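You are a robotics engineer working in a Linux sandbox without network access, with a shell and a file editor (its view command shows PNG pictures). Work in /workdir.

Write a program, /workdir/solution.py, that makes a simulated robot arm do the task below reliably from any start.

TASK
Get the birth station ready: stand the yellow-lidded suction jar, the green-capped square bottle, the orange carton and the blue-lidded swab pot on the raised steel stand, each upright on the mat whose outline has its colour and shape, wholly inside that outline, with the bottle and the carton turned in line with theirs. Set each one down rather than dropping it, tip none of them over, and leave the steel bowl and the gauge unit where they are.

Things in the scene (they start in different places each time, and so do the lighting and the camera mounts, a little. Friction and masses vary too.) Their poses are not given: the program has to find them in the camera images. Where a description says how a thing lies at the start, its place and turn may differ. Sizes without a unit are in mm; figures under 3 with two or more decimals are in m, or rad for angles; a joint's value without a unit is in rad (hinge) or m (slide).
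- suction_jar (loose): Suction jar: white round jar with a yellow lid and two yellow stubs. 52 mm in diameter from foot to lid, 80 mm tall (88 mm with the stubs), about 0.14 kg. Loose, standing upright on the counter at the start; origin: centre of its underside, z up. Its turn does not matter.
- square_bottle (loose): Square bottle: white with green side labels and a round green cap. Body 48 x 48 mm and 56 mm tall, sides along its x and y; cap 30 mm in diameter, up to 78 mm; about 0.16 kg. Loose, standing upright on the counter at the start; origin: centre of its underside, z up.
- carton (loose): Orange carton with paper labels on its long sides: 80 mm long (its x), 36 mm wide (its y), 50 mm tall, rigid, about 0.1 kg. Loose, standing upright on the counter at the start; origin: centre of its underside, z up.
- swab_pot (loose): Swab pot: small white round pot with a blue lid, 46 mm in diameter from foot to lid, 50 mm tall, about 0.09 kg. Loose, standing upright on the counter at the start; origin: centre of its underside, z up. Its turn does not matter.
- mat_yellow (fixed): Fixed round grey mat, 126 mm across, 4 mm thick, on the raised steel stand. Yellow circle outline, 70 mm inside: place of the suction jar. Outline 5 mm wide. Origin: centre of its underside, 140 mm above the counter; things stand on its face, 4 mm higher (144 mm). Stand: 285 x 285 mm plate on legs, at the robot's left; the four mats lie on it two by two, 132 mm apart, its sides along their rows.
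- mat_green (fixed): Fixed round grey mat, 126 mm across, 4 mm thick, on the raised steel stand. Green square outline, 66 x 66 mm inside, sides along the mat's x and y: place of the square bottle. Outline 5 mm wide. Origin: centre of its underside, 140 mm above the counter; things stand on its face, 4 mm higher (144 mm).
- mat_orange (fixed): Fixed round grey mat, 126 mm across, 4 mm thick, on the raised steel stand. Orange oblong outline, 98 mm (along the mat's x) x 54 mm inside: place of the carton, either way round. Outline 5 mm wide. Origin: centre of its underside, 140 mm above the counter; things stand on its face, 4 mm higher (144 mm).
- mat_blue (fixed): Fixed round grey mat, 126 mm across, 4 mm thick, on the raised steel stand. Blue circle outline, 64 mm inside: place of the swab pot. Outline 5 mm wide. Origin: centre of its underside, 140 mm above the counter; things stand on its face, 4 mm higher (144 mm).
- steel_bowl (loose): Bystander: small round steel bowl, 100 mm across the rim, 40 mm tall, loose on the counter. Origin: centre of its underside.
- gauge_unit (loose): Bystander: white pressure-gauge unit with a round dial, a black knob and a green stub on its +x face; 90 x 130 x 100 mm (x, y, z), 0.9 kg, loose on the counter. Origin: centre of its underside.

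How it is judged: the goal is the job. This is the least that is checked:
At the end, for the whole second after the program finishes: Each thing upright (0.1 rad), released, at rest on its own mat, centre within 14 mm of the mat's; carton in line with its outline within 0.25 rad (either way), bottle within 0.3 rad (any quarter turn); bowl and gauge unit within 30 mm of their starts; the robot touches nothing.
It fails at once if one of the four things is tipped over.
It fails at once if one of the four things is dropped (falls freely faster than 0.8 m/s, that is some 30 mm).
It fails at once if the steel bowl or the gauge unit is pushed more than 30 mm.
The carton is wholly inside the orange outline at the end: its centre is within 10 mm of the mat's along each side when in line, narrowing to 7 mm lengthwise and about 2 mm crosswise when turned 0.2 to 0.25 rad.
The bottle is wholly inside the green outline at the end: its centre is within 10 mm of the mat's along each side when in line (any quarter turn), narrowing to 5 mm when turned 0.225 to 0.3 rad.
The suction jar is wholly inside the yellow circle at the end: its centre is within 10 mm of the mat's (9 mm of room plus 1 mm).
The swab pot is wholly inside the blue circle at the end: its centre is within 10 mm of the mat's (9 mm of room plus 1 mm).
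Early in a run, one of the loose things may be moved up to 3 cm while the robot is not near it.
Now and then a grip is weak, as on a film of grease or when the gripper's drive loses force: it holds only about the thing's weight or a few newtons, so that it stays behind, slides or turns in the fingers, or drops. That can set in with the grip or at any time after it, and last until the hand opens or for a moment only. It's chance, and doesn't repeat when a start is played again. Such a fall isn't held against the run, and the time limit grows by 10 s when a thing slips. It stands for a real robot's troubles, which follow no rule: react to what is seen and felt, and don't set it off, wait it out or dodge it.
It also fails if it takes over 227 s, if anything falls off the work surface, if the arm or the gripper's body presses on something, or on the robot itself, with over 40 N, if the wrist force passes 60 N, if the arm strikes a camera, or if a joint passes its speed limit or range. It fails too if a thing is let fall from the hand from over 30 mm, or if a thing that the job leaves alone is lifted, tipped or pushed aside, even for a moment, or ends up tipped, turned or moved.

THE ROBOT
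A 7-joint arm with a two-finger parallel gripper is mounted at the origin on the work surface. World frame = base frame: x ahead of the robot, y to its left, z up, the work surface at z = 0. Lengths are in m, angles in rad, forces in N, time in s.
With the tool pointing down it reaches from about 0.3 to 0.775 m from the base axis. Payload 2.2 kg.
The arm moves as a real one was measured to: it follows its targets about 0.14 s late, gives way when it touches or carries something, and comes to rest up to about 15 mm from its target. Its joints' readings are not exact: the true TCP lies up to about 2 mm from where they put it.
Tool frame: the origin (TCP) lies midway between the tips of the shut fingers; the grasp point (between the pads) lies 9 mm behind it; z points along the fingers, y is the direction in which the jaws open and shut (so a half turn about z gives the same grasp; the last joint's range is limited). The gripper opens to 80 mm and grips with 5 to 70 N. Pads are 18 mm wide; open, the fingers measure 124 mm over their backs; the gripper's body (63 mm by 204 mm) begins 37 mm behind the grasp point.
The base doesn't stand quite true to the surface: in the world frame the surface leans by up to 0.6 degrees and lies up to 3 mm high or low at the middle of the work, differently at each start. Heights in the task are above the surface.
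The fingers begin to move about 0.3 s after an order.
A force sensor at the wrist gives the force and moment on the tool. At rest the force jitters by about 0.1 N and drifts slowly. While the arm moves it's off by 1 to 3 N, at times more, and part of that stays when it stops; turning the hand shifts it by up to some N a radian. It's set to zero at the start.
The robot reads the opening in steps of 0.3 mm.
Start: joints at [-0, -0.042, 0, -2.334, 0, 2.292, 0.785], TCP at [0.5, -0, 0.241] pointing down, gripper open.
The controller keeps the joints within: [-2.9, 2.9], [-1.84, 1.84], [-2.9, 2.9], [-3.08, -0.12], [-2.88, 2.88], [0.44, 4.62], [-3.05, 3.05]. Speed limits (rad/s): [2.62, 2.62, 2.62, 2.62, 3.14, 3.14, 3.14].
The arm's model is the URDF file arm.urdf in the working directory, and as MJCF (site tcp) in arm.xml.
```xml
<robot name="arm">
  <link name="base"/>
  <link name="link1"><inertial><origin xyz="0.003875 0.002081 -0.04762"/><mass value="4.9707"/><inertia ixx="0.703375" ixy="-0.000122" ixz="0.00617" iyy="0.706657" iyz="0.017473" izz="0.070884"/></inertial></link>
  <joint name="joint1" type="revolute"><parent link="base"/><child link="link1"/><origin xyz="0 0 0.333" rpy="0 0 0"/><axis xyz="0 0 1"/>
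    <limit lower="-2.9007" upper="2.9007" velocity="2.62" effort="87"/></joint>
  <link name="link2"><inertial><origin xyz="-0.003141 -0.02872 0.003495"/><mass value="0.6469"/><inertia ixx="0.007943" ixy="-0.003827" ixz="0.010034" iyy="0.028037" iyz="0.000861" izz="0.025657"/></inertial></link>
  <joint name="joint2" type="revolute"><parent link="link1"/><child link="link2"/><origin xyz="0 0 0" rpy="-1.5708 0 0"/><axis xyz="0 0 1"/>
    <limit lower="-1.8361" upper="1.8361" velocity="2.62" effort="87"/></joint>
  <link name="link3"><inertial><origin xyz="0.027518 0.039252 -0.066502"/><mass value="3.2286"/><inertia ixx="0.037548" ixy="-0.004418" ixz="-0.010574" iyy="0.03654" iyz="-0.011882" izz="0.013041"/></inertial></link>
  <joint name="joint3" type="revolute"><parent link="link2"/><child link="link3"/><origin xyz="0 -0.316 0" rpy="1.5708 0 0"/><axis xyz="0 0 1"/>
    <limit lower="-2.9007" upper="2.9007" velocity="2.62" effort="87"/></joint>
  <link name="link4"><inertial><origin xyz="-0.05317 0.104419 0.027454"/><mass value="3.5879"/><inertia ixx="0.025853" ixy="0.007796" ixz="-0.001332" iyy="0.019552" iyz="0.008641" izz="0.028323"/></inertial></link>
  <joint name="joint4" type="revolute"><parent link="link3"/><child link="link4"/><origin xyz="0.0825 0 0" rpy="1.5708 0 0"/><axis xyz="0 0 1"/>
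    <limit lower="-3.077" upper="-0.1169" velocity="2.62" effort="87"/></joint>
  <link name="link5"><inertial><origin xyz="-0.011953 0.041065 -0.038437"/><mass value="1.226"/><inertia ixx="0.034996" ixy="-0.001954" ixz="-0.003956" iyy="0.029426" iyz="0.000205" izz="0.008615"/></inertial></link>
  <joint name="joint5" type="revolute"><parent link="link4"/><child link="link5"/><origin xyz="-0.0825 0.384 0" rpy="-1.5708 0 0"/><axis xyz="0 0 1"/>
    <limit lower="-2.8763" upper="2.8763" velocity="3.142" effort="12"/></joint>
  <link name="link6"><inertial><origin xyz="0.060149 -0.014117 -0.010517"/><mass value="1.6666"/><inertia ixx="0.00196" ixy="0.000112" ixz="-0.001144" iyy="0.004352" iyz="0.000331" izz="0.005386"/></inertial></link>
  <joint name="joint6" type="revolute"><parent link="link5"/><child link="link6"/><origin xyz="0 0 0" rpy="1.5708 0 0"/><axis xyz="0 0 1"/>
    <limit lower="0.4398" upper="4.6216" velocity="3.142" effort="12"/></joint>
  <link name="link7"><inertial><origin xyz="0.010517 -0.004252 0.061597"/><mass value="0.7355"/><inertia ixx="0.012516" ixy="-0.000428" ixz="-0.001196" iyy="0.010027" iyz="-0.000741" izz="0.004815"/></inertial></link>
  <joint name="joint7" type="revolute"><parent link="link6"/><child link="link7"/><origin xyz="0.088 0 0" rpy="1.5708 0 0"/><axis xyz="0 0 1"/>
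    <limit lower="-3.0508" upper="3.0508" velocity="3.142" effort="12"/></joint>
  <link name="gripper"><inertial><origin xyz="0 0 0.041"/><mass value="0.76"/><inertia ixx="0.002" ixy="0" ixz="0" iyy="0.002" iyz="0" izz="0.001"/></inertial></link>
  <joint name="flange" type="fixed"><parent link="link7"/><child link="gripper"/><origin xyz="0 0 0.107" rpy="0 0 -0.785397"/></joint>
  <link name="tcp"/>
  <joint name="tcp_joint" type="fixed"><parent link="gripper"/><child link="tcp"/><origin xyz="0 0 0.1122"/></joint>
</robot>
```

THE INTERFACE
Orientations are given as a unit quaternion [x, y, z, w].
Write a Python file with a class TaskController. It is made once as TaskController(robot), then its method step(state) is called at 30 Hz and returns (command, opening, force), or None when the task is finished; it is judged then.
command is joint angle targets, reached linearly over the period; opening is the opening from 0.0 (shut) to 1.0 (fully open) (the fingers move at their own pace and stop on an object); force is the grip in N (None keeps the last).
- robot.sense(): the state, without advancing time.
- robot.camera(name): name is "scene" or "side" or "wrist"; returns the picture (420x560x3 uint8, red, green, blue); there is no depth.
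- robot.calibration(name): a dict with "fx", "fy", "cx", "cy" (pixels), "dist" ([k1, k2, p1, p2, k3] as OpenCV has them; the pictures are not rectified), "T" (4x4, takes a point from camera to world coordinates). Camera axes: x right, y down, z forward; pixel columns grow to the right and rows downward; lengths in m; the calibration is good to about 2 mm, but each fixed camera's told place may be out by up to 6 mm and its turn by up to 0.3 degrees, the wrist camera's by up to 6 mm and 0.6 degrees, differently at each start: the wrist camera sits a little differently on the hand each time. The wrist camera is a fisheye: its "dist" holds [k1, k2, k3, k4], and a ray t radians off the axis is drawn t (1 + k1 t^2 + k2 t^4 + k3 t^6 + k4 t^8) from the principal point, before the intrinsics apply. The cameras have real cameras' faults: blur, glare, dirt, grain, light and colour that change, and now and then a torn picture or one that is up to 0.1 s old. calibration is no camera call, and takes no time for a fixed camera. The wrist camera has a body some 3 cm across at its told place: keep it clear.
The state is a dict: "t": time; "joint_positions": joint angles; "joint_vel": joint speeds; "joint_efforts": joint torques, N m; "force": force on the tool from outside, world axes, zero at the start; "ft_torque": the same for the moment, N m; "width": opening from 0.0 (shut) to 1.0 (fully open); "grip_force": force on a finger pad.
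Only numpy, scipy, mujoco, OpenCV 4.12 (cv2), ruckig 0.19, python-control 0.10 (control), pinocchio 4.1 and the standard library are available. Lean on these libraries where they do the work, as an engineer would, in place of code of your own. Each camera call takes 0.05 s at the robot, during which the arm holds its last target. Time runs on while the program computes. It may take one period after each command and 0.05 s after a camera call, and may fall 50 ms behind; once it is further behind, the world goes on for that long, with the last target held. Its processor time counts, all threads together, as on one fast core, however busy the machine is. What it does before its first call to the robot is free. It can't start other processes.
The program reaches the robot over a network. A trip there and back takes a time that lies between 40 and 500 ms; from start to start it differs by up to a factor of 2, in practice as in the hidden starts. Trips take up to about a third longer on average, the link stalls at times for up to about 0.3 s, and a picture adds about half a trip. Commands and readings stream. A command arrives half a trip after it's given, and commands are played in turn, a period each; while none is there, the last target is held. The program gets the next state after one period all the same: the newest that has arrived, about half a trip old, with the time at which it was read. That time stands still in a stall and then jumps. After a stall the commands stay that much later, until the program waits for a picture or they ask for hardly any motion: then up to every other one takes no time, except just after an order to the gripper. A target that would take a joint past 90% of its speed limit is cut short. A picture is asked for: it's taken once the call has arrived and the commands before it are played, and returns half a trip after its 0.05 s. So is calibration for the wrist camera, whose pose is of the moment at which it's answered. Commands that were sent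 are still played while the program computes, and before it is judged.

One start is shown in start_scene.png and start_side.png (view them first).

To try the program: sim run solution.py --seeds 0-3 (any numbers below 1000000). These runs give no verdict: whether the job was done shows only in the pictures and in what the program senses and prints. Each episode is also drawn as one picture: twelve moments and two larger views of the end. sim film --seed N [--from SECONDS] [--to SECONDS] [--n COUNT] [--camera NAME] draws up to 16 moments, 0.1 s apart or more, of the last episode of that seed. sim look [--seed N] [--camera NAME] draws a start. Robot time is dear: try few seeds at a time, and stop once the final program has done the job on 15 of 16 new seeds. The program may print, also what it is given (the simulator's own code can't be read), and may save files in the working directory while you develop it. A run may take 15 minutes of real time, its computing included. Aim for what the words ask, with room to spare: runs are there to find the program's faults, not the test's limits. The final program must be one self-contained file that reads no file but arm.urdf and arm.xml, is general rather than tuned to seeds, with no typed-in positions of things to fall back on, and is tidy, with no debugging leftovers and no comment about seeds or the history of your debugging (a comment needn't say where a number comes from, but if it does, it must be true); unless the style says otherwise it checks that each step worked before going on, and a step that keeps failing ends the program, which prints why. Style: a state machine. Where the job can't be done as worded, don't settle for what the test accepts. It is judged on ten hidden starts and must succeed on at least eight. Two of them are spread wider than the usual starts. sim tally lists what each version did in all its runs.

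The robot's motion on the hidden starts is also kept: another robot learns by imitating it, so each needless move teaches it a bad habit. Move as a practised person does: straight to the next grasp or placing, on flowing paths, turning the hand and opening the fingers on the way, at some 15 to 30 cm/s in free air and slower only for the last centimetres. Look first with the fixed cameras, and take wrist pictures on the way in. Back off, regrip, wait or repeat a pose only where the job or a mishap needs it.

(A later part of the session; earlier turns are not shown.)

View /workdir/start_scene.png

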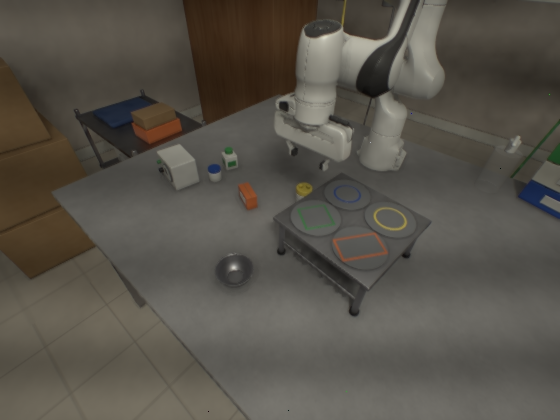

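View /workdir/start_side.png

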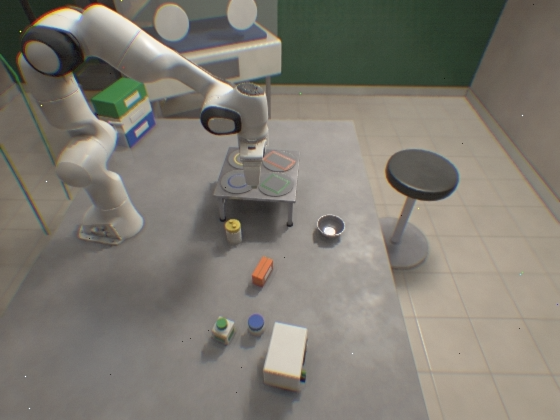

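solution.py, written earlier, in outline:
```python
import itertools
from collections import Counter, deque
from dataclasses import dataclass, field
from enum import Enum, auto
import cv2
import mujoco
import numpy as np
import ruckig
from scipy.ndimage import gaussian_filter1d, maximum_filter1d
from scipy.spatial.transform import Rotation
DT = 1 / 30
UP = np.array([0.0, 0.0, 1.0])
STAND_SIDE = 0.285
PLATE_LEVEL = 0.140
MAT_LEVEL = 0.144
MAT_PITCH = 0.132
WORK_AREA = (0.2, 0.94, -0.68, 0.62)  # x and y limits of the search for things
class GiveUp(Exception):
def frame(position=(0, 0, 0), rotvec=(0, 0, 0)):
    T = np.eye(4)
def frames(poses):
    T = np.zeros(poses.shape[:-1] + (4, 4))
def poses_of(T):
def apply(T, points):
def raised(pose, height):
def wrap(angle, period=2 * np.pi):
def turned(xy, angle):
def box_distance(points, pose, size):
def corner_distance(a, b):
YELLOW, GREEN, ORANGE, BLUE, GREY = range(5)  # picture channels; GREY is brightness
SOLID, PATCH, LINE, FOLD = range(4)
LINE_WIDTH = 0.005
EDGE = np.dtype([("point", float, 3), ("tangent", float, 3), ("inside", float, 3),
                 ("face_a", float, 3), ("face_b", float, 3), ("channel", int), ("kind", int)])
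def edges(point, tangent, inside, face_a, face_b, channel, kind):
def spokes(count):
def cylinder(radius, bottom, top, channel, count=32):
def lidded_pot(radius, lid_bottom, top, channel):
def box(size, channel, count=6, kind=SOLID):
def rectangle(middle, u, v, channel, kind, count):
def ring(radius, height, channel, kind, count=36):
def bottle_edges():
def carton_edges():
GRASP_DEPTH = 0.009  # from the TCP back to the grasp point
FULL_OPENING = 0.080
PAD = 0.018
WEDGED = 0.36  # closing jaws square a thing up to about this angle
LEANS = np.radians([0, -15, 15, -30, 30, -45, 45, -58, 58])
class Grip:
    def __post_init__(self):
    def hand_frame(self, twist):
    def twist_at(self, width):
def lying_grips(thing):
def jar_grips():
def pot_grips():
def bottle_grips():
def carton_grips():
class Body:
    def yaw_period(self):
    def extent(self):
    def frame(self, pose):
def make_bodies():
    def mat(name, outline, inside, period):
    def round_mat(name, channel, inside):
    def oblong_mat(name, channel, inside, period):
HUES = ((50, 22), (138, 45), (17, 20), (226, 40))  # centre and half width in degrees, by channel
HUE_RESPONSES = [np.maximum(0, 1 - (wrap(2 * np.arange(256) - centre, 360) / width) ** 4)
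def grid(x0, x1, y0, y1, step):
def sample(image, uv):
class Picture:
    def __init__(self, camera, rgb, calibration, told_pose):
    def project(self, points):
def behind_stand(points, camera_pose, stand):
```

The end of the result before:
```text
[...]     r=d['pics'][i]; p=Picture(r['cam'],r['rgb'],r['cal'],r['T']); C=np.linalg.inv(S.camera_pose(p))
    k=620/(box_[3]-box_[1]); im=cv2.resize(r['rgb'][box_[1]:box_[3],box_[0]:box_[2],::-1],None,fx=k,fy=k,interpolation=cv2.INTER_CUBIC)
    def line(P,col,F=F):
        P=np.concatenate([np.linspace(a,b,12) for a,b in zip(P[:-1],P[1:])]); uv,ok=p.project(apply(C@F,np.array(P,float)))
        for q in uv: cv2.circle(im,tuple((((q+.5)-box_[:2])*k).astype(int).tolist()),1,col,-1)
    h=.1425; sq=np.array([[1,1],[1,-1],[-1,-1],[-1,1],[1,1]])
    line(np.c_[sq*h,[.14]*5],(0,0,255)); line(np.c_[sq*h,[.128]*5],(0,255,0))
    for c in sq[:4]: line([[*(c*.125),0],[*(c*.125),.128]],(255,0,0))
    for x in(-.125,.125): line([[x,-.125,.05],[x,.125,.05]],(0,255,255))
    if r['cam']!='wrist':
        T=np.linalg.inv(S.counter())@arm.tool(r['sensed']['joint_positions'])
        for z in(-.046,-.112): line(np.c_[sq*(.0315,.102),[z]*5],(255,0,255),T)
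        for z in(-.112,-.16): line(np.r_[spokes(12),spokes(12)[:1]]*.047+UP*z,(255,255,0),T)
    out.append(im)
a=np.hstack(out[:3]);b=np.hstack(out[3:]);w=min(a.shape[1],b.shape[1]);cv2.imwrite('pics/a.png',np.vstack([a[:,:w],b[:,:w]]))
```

```bash
cd /workdir && export OMP_NUM_THREADS=1 && cat > dev/t9.py <<'EOF'
import pickle,sys
sys.path.insert(0,'.')
from solution import *
np.set_printoptions(precision=1,suppress=True,linewidth=170)
c=TaskController(None); S=c.survey
d=pickle.load(open('data/r_%s.pkl'%sys.argv[1],'rb'))
R=[r for r in d['pics'] if float(sys.argv[2])<r['sensed']['t']<float(sys.argv[3])]
r=R[0]; S.x=r['x'].copy(); S.P=r['P'].copy(); S.locate_stand()
for t,l in zip(c.things,r['levels']): t.level=l
pics=[Picture(r['cam'],r['rgb'],r['cal'],r['T']) for r in R]
x0=S.x.copy(); seen=c.track(pics[:2],c.things); print([t.name for t in seen]); x1=S.x.copy()
ims=[]
for r,p in zip(R,pics):
    th=c.things[2]; m=S.contour(p,th.mat,S.pose(th.mat)).uv.mean(0); x,y=np.clip(m.astype(int)-70,0,(420,280)); k=4.5
    im=cv2.resize(r['rgb'][y:y+140,x:x+140,::-1],None,fx=k,fy=k,interpolation=cv2.INTER_CUBIC)
    for xx,col in((x0,(255,0,255)),(x1,(255,255,0))):
        S.x=xx
        for uv in S.contour(p,th,S.pose(th)).uv: cv2.circle(im,tuple(((uv-(x,y)+.5)*k).astype(int).tolist()),2,col,-1)
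    ims.append(im)
cv2.imwrite('pics/b.png',np.hstack(ims))
EOF
python dev/t9.py 20567 53 58; python dev/t8.py 20567:0:70 20568:0:60
```

View /workdir/pics/b.png

View /workdir/pics/a.png

```text
['suction jar', 'square bottle', 'swab pot']
20567 CAR 11.2 w35 ok1 [-0.3 -0.5 -1. ] [  0.  -0. -10.] carton 0.98 0.98  cpu 0.01
20567 REL 13.5 w62 ok1 [-0.  -0.  -0.4] [ 0.  0. -3.] carton 0.96 0.96  cpu 0.01
20567 CAR 22.4 w47 ok1 [-0.4  0.4 -0.4] [0. 0. 5.] square bottle 0.79 0.79  cpu 0.07
20567 REL 24.6 w74 ok1 [0.6 0.4 0.7] [-0. -0. -8.] square bottle 0.79 0.79  cpu 0.06
20567 CAR 34.9 w51 ok1 [ 0.   0.2 -1.1] [ 0. -0.  0.] suction jar 0.95 0.95  cpu 0.01
20567 REL 37.2 w78 ok1 [-0.7 -0.2 -1.3] [ 0. -0.  0.] suction jar 0.88 0.88  cpu 0.01
20567 CAR 50.0 w45 ok1 [ 0.1  0.3 -3.8] [ 0. -0.  0.] swab pot 0.97 0.97  cpu 0.01
20567 REL 52.3 w72 ok1 [-0.2  0.2 -0.5] [0. 0. 0.] swab pot 0.85 0.85  cpu 0.06
20567 CAR 60.7 w35 ok1 [ 0.6  0.9 -1.8] [ 8.  0. 14.] carton 1.00 1.00  cpu 0.01
20567 REL 63.2 w62 ok1 [-0.5  0.4 -0.1] [-1.  0. -1.] carton 0.99 0.99  cpu 0.01
20568 CAR 10.0 w47 ok1 [-0.4 -1.1 -0.9] [-0.  0. -3.] square bottle 0.93 0.93  cpu 0.01
20568 REL 12.4 w74 ok1 [-0.   0.1 -0.8] [-0.  0. -2.] square bottle 0.90 0.90  cpu 0.01
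20568 CAR 23.3 w35 ok1 [-2.  -0.1 -0.4] [ 0.  0. 14.] carton 0.65 0.65  cpu 0.06
20568 REL 25.5 w62 ok1 [-3.3  0.1 -0.2] [-0. -0. -7.] carton 0.67 0.67  cpu 0.07
20568 CAR 33.9 w51 ok1 [-2.  -0.2 -2.9] [ 0. -0.  0.] suction jar 0.70 0.70  cpu 0.07
20568 REL 36.3 w78 ok1 [0.3 0.3 0.3] [0. 0. 0.] suction jar 0.78 0.78  cpu 0.06
20568 CAR 46.5 w45 ok1 [-1.6 -0.2 -6.9] [ 0. -0.  0.] swab pot 0.95 0.95  cpu 0.01
20568 REL 48.8 w72 ok1 [-0.6 -0.5 -0.7] [ 0. -0.  0.] swab pot 0.88 0.88  cpu 0.01
```

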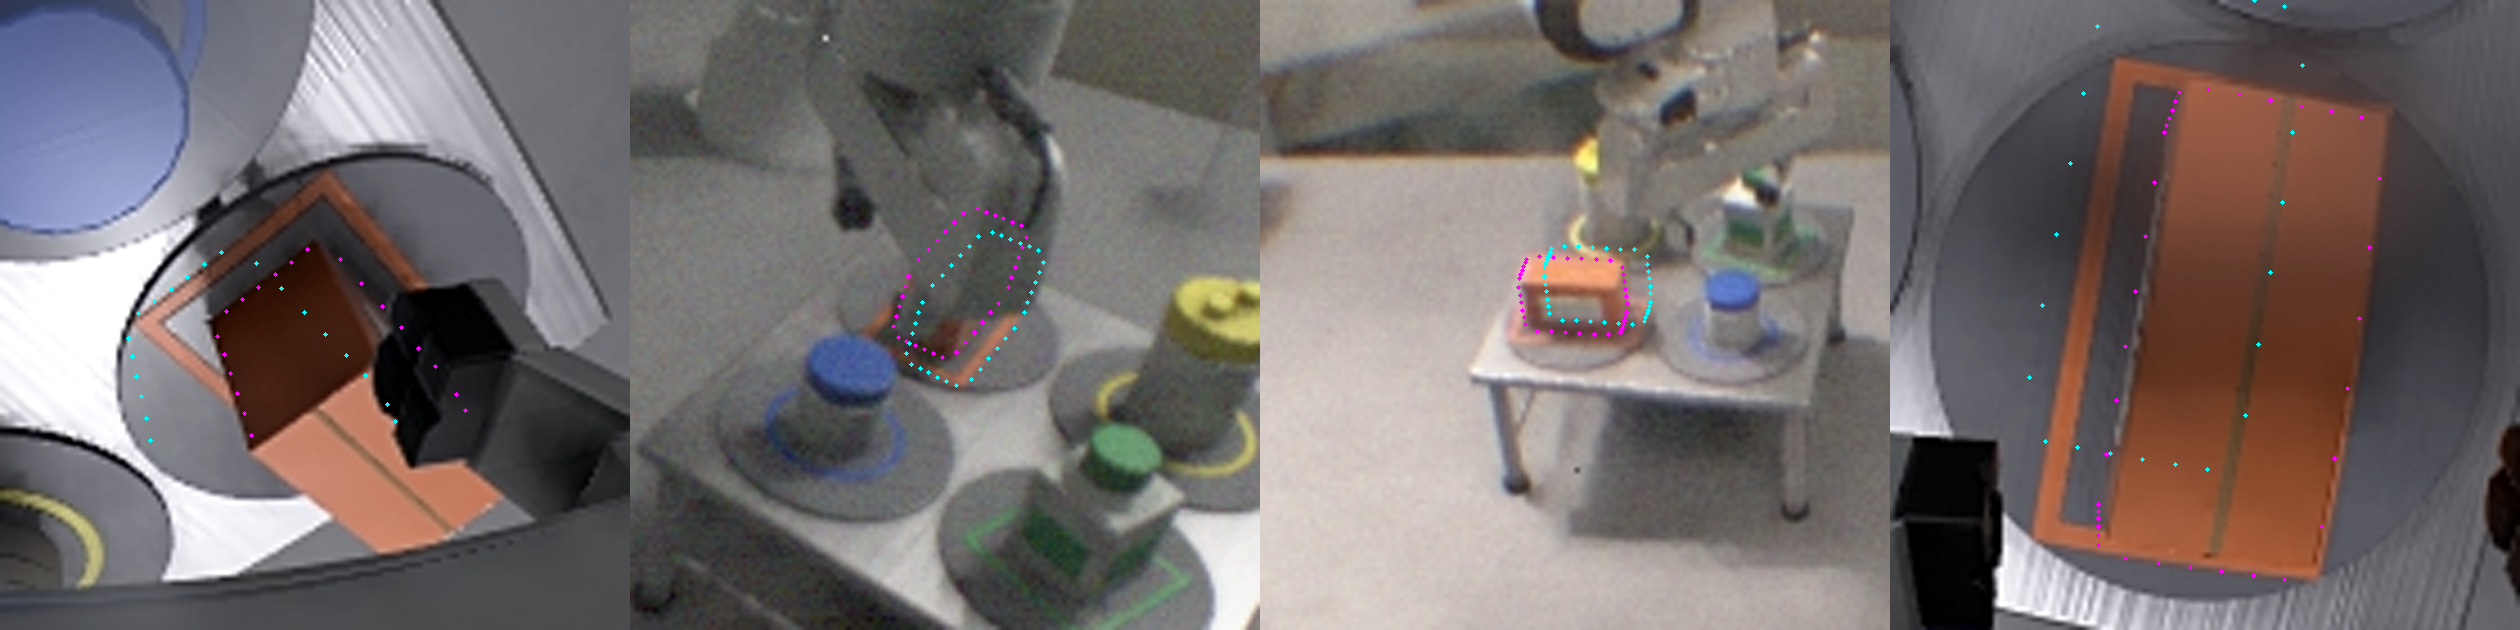

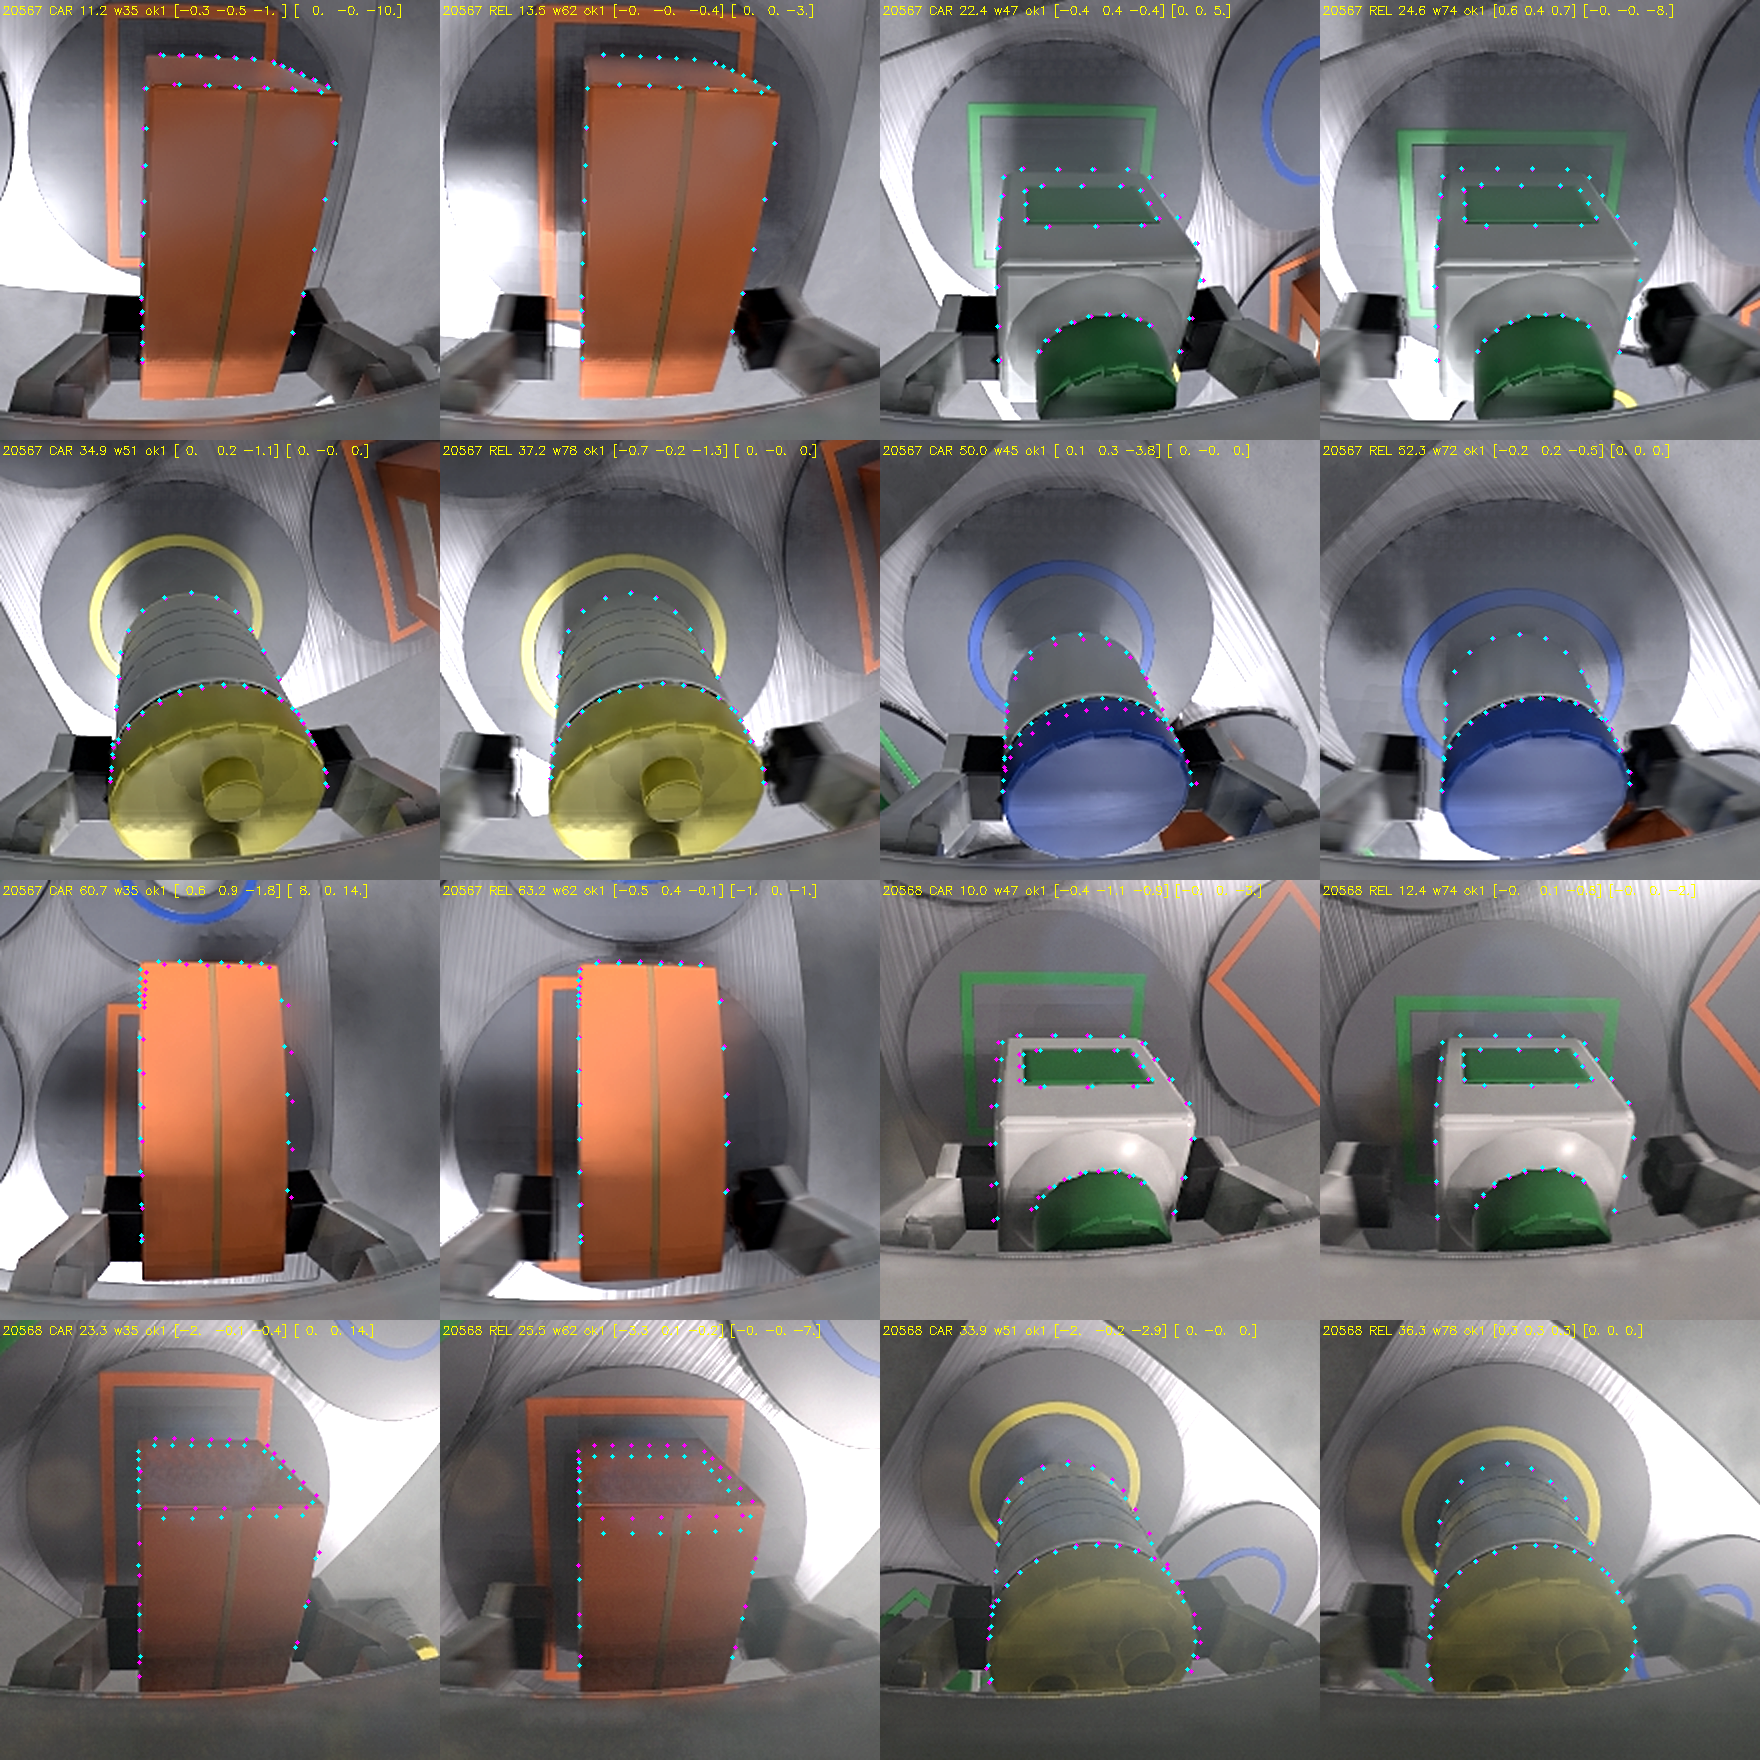

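```bash
cd /workdir && export OMP_NUM_THREADS=1 && sed -n 305,352p solution.py; cat > dev/t10.py <<'EOF'
import pickle,sys,glob
sys.path.insert(0,'.')
from solution import *
np.set_printoptions(precision=2,suppress=True,linewidth=200)
c=TaskController(None); S=c.survey
d=pickle.load(open('data/r_20568.pkl','rb'))
ims=[]
for r in d['pics']:
    if r['thing']=='carton' and r['state'] in('CARRY','RELEASE'):
        p=Picture('wrist',r['rgb'],r['cal'],r['T'])
        print(r['rgb'][180:235:2,305:315].mean(1).round().T); print(p.channels[ORANGE][180:235:2,305:315].mean(1)); print(p.channels[GREY][180:235:2,305:315].mean(1))
        ims+=[cv2.resize(np.clip(x[130:350,210:430],0,255).astype(np.uint8),None,fx=2,fy=2) for x in(p.channels[ORANGE]*400,p.channels[GREY]*150)]
cv2.imwrite('pics/a.png',np.hstack(ims))
for f in sorted(glob.glob('data/r_*.pkl')):
    d=pickle.load(open(f,'rb'))
    for r in d['pics']:
        if r['state'] not in('APPROACH','INSPECT') or 'levels' not in r or r['cam']!='wrist': continue
        S.x=r['x'].copy(); S.locate_stand(); p=Picture(r['cam'],r['rgb'],r['cal'],r['T'])
        for t,l,y in zip(c.things,r['levels'],r['lying']):
            t.level,t.lying=l,y
            if r['state']=='APPROACH' and l>0: continue
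            pose=S.pose(t); here,_=S.search([p],t,pose,.002,.002); sc,fo=S.search([p],t,pose,.036,.003,(-.2,0,.2))
            if sc>max(.25,1.2*here) and np.linalg.norm((fo-pose)[:2])>.004: print(f,r['state'],'%.1f'%r['sensed']['t'],t.name,t.name==r['thing'],'%.2f %.2f %.2f'%(here,sc,polish(S,[p],t,[fo[:2]],.01)[0]),(fo-pose)*1000)
EOF
python dev/t10.py
```

View /workdir/pics/a.png

```text
        Body("swab pot", lidded_pot(0.0226, 0.038, 0.050, BLUE), (0.046, 0.046, 0.050), 0.0, BLUE,
             mass=0.09, mat=round_mat("blue", BLUE, 0.064), grips=pot_grips()),
    ]
    gauge = Body("gauge unit", box((0.086, 0.126, 0.100), GREY), (0.096, 0.130, 0.100), np.pi)
    bowl = Body("steel bowl", ring(0.050, 0.040, GREY, PATCH), (0.100, 0.100, 0.040))
    return things, gauge, bowl


# ---------------------------------------------------------------------------------------------
# Pictures
# ---------------------------------------------------------------------------------------------

HUES = ((50, 22), (138, 45), (17, 20), (226, 40))  # centre and half width in degrees, by channel
HUE_RESPONSES = [np.maximum(0, 1 - (wrap(2 * np.arange(256) - centre, 360) / width) ** 4)
                 .astype(np.float32) for centre, width in HUES]


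def grid(x0, x1, y0, y1, step):
    return np.stack(np.meshgrid(np.arange(x0, x1, step), np.arange(y0, y1, step)), -1)


def sample(image, uv):
    uv = uv.astype(np.float32)
    return cv2.remap(image, uv, None, cv2.INTER_LINEAR, borderMode=cv2.BORDER_REPLICATE)


class Picture:
    """One picture, split into a channel for each of the four colours and one for brightness."""

    def __init__(self, camera, rgb, calibration, told_pose):
        self.camera, self.calibration, self.told_pose = camera, calibration, told_pose
        self.height, self.width = rgb.shape[:2]
        image = cv2.GaussianBlur(cv2.medianBlur(rgb, 3) if camera == "side" else rgb, (0, 0), 0.6)
        image = image.astype(np.float32) + 1

        counter = grid(0.3, 0.8, -0.4, 0.4, 0.02).reshape(-1, 2)
        uv, seen = self.project(apply(np.linalg.inv(told_pose), np.c_[counter, 0 * counter[:, 0]]))
        grey = np.r_[sample(image, uv[None])[0, seen], image[::40, ::40].reshape(-1, 3)]
        tint = grey.min(1) / grey.max(1)
        grey = grey[tint >= min(0.6, np.percentile(tint, 75))]
        gains = np.median(grey.mean(1, keepdims=True) / grey, axis=0)
        mix = np.array([[1, -0.5, -0.5], [0, 0.866, -0.866], [1 / 3, 1 / 3, 1 / 3]]) * gains
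        a, b, light = cv2.split(cv2.transform(image, mix))
        chroma, hue = cv2.cartToPolar(a, b, angleInDegrees=True)
        ambient = cv2.blur(light, (41, 41)) + 12
        chroma /= ambient
        hue = cv2.convertScaleAbs(hue, alpha=0.5)
        self.channels = [chroma * cv2.LUT(hue, response) for response in HUE_RESPONSES]
[[68. 66. 65. 64. 66. 68. 73. 77. 76. 74. 74. 72. 69. 70. 67. 68. 69. 70. 69. 69. 68. 69. 70. 79. 79. 79. 78. 77.]
 [69. 68. 67. 66. 66. 60. 58. 59. 59. 58. 59. 58. 59. 60. 58. 60. 60. 61. 60. 60. 59. 53. 50. 58. 58. 58. 56. 54.]
 [74. 74. 72. 71. 70. 61. 58. 56. 57. 58. 58. 58. 60. 60. 58. 61. 61. 62. 61. 61. 60. 52. 48. 56. 56. 55. 53. 50.]]
[0.   0.   0.   0.   0.   0.   0.09 0.21 0.18 0.14 0.13 0.07 0.   0.04 0.03 0.01 0.   0.   0.   0.02 0.02 0.16 0.22 0.25 0.23 0.27 0.29 0.33]
[0.87 0.87 0.86 0.86 0.86 0.81 0.82 0.83 0.83 0.82 0.83 0.82 0.83 0.83 0.82 0.83 0.84 0.85 0.85 0.85 0.84 0.83 0.82 0.88 0.89 0.89 0.87 0.85]
[[50. 47. 43. 41. 45. 53. 55. 59. 62. 69. 73. 71. 69. 66. 62. 63. 63. 62. 62. 63. 65. 85. 73. 78. 78. 77. 76. 76.]
 [50. 48. 46. 44. 45. 46. 47. 49. 49. 50. 50. 49. 49. 48. 48. 48. 48. 47. 48. 48. 50. 60. 49. 51. 52. 51. 51. 50.]
 [52. 52. 50. 50. 50. 50. 50. 50. 50. 49. 47. 47. 47. 48. 48. 49. 48. 48. 48. 49. 50. 56. 46. 48. 49. 49. 49. 47.]]
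[0.   0.   0.   0.   0.   0.   0.   0.   0.06 0.23 0.33 0.31 0.26 0.18 0.09 0.08 0.08 0.1  0.11 0.09 0.16 0.34 0.31 0.37 0.35 0.32 0.32 0.35]
[0.73 0.72 0.69 0.68 0.71 0.76 0.78 0.82 0.84 0.87 0.88 0.86 0.85 0.83 0.8  0.81 0.79 0.79 0.79 0.8  0.81 0.92 0.83 0.88 0.9  0.89 0.89 0.87]
data/r_12678.pkl APPROACH 30.3 suction jar True 0.10 0.70 0.71 [-9. 15.  0.]
data/r_12679.pkl APPROACH 33.1 square bottle True 0.06 0.60 0.62 [ 18. -15.   0.]
data/r_12681.pkl APPROACH 19.9 suction jar True 0.10 0.65 0.66 [-18. -12.   0.]
data/r_1854.pkl APPROACH 17.0 suction jar False 0.15 0.65 0.67 [  3. -18.   0.]
data/r_1855.pkl APPROACH 15.8 suction jar True 0.11 0.66 0.69 [18.  3.  0.]
data/r_19757.pkl APPROACH 5.8 suction jar True 0.37 0.68 0.69 [6. 6. 0.]
data/r_19759.pkl APPROACH 17.6 carton False 0.03 0.68 0.74 [-18.  21.   0.]
data/r_20567.pkl APPROACH 5.2 carton True 0.03 0.73 0.73 [-18.   9.   0.]
data/r_20568.pkl APPROACH 4.2 swab pot False 0.16 0.27 0.22 [-12.   3.   0.]
data/r_20568.pkl APPROACH 17.1 swab pot False 0.12 0.46 0.46 [15.  3.  0.]
data/r_20568.pkl APPROACH 28.4 suction jar True 0.09 0.64 0.70 [-21.  -6.   0.]
data/r_26806.pkl APPROACH 16.2 suction jar True 0.11 0.68 0.69 [18.  3.  0.]
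data/r_26807.pkl APPROACH 4.7 square bottle True 0.05 0.44 0.48 [-12. -24.   0.]
Traceback (most recent call last):
  File "/workdir/dev/t10.py", line 19, in <module>
    for t,l,y in zip(c.things,r['levels'],r['lying']):
                                          ~^^^^^^^^^
KeyError: 'lying'
```

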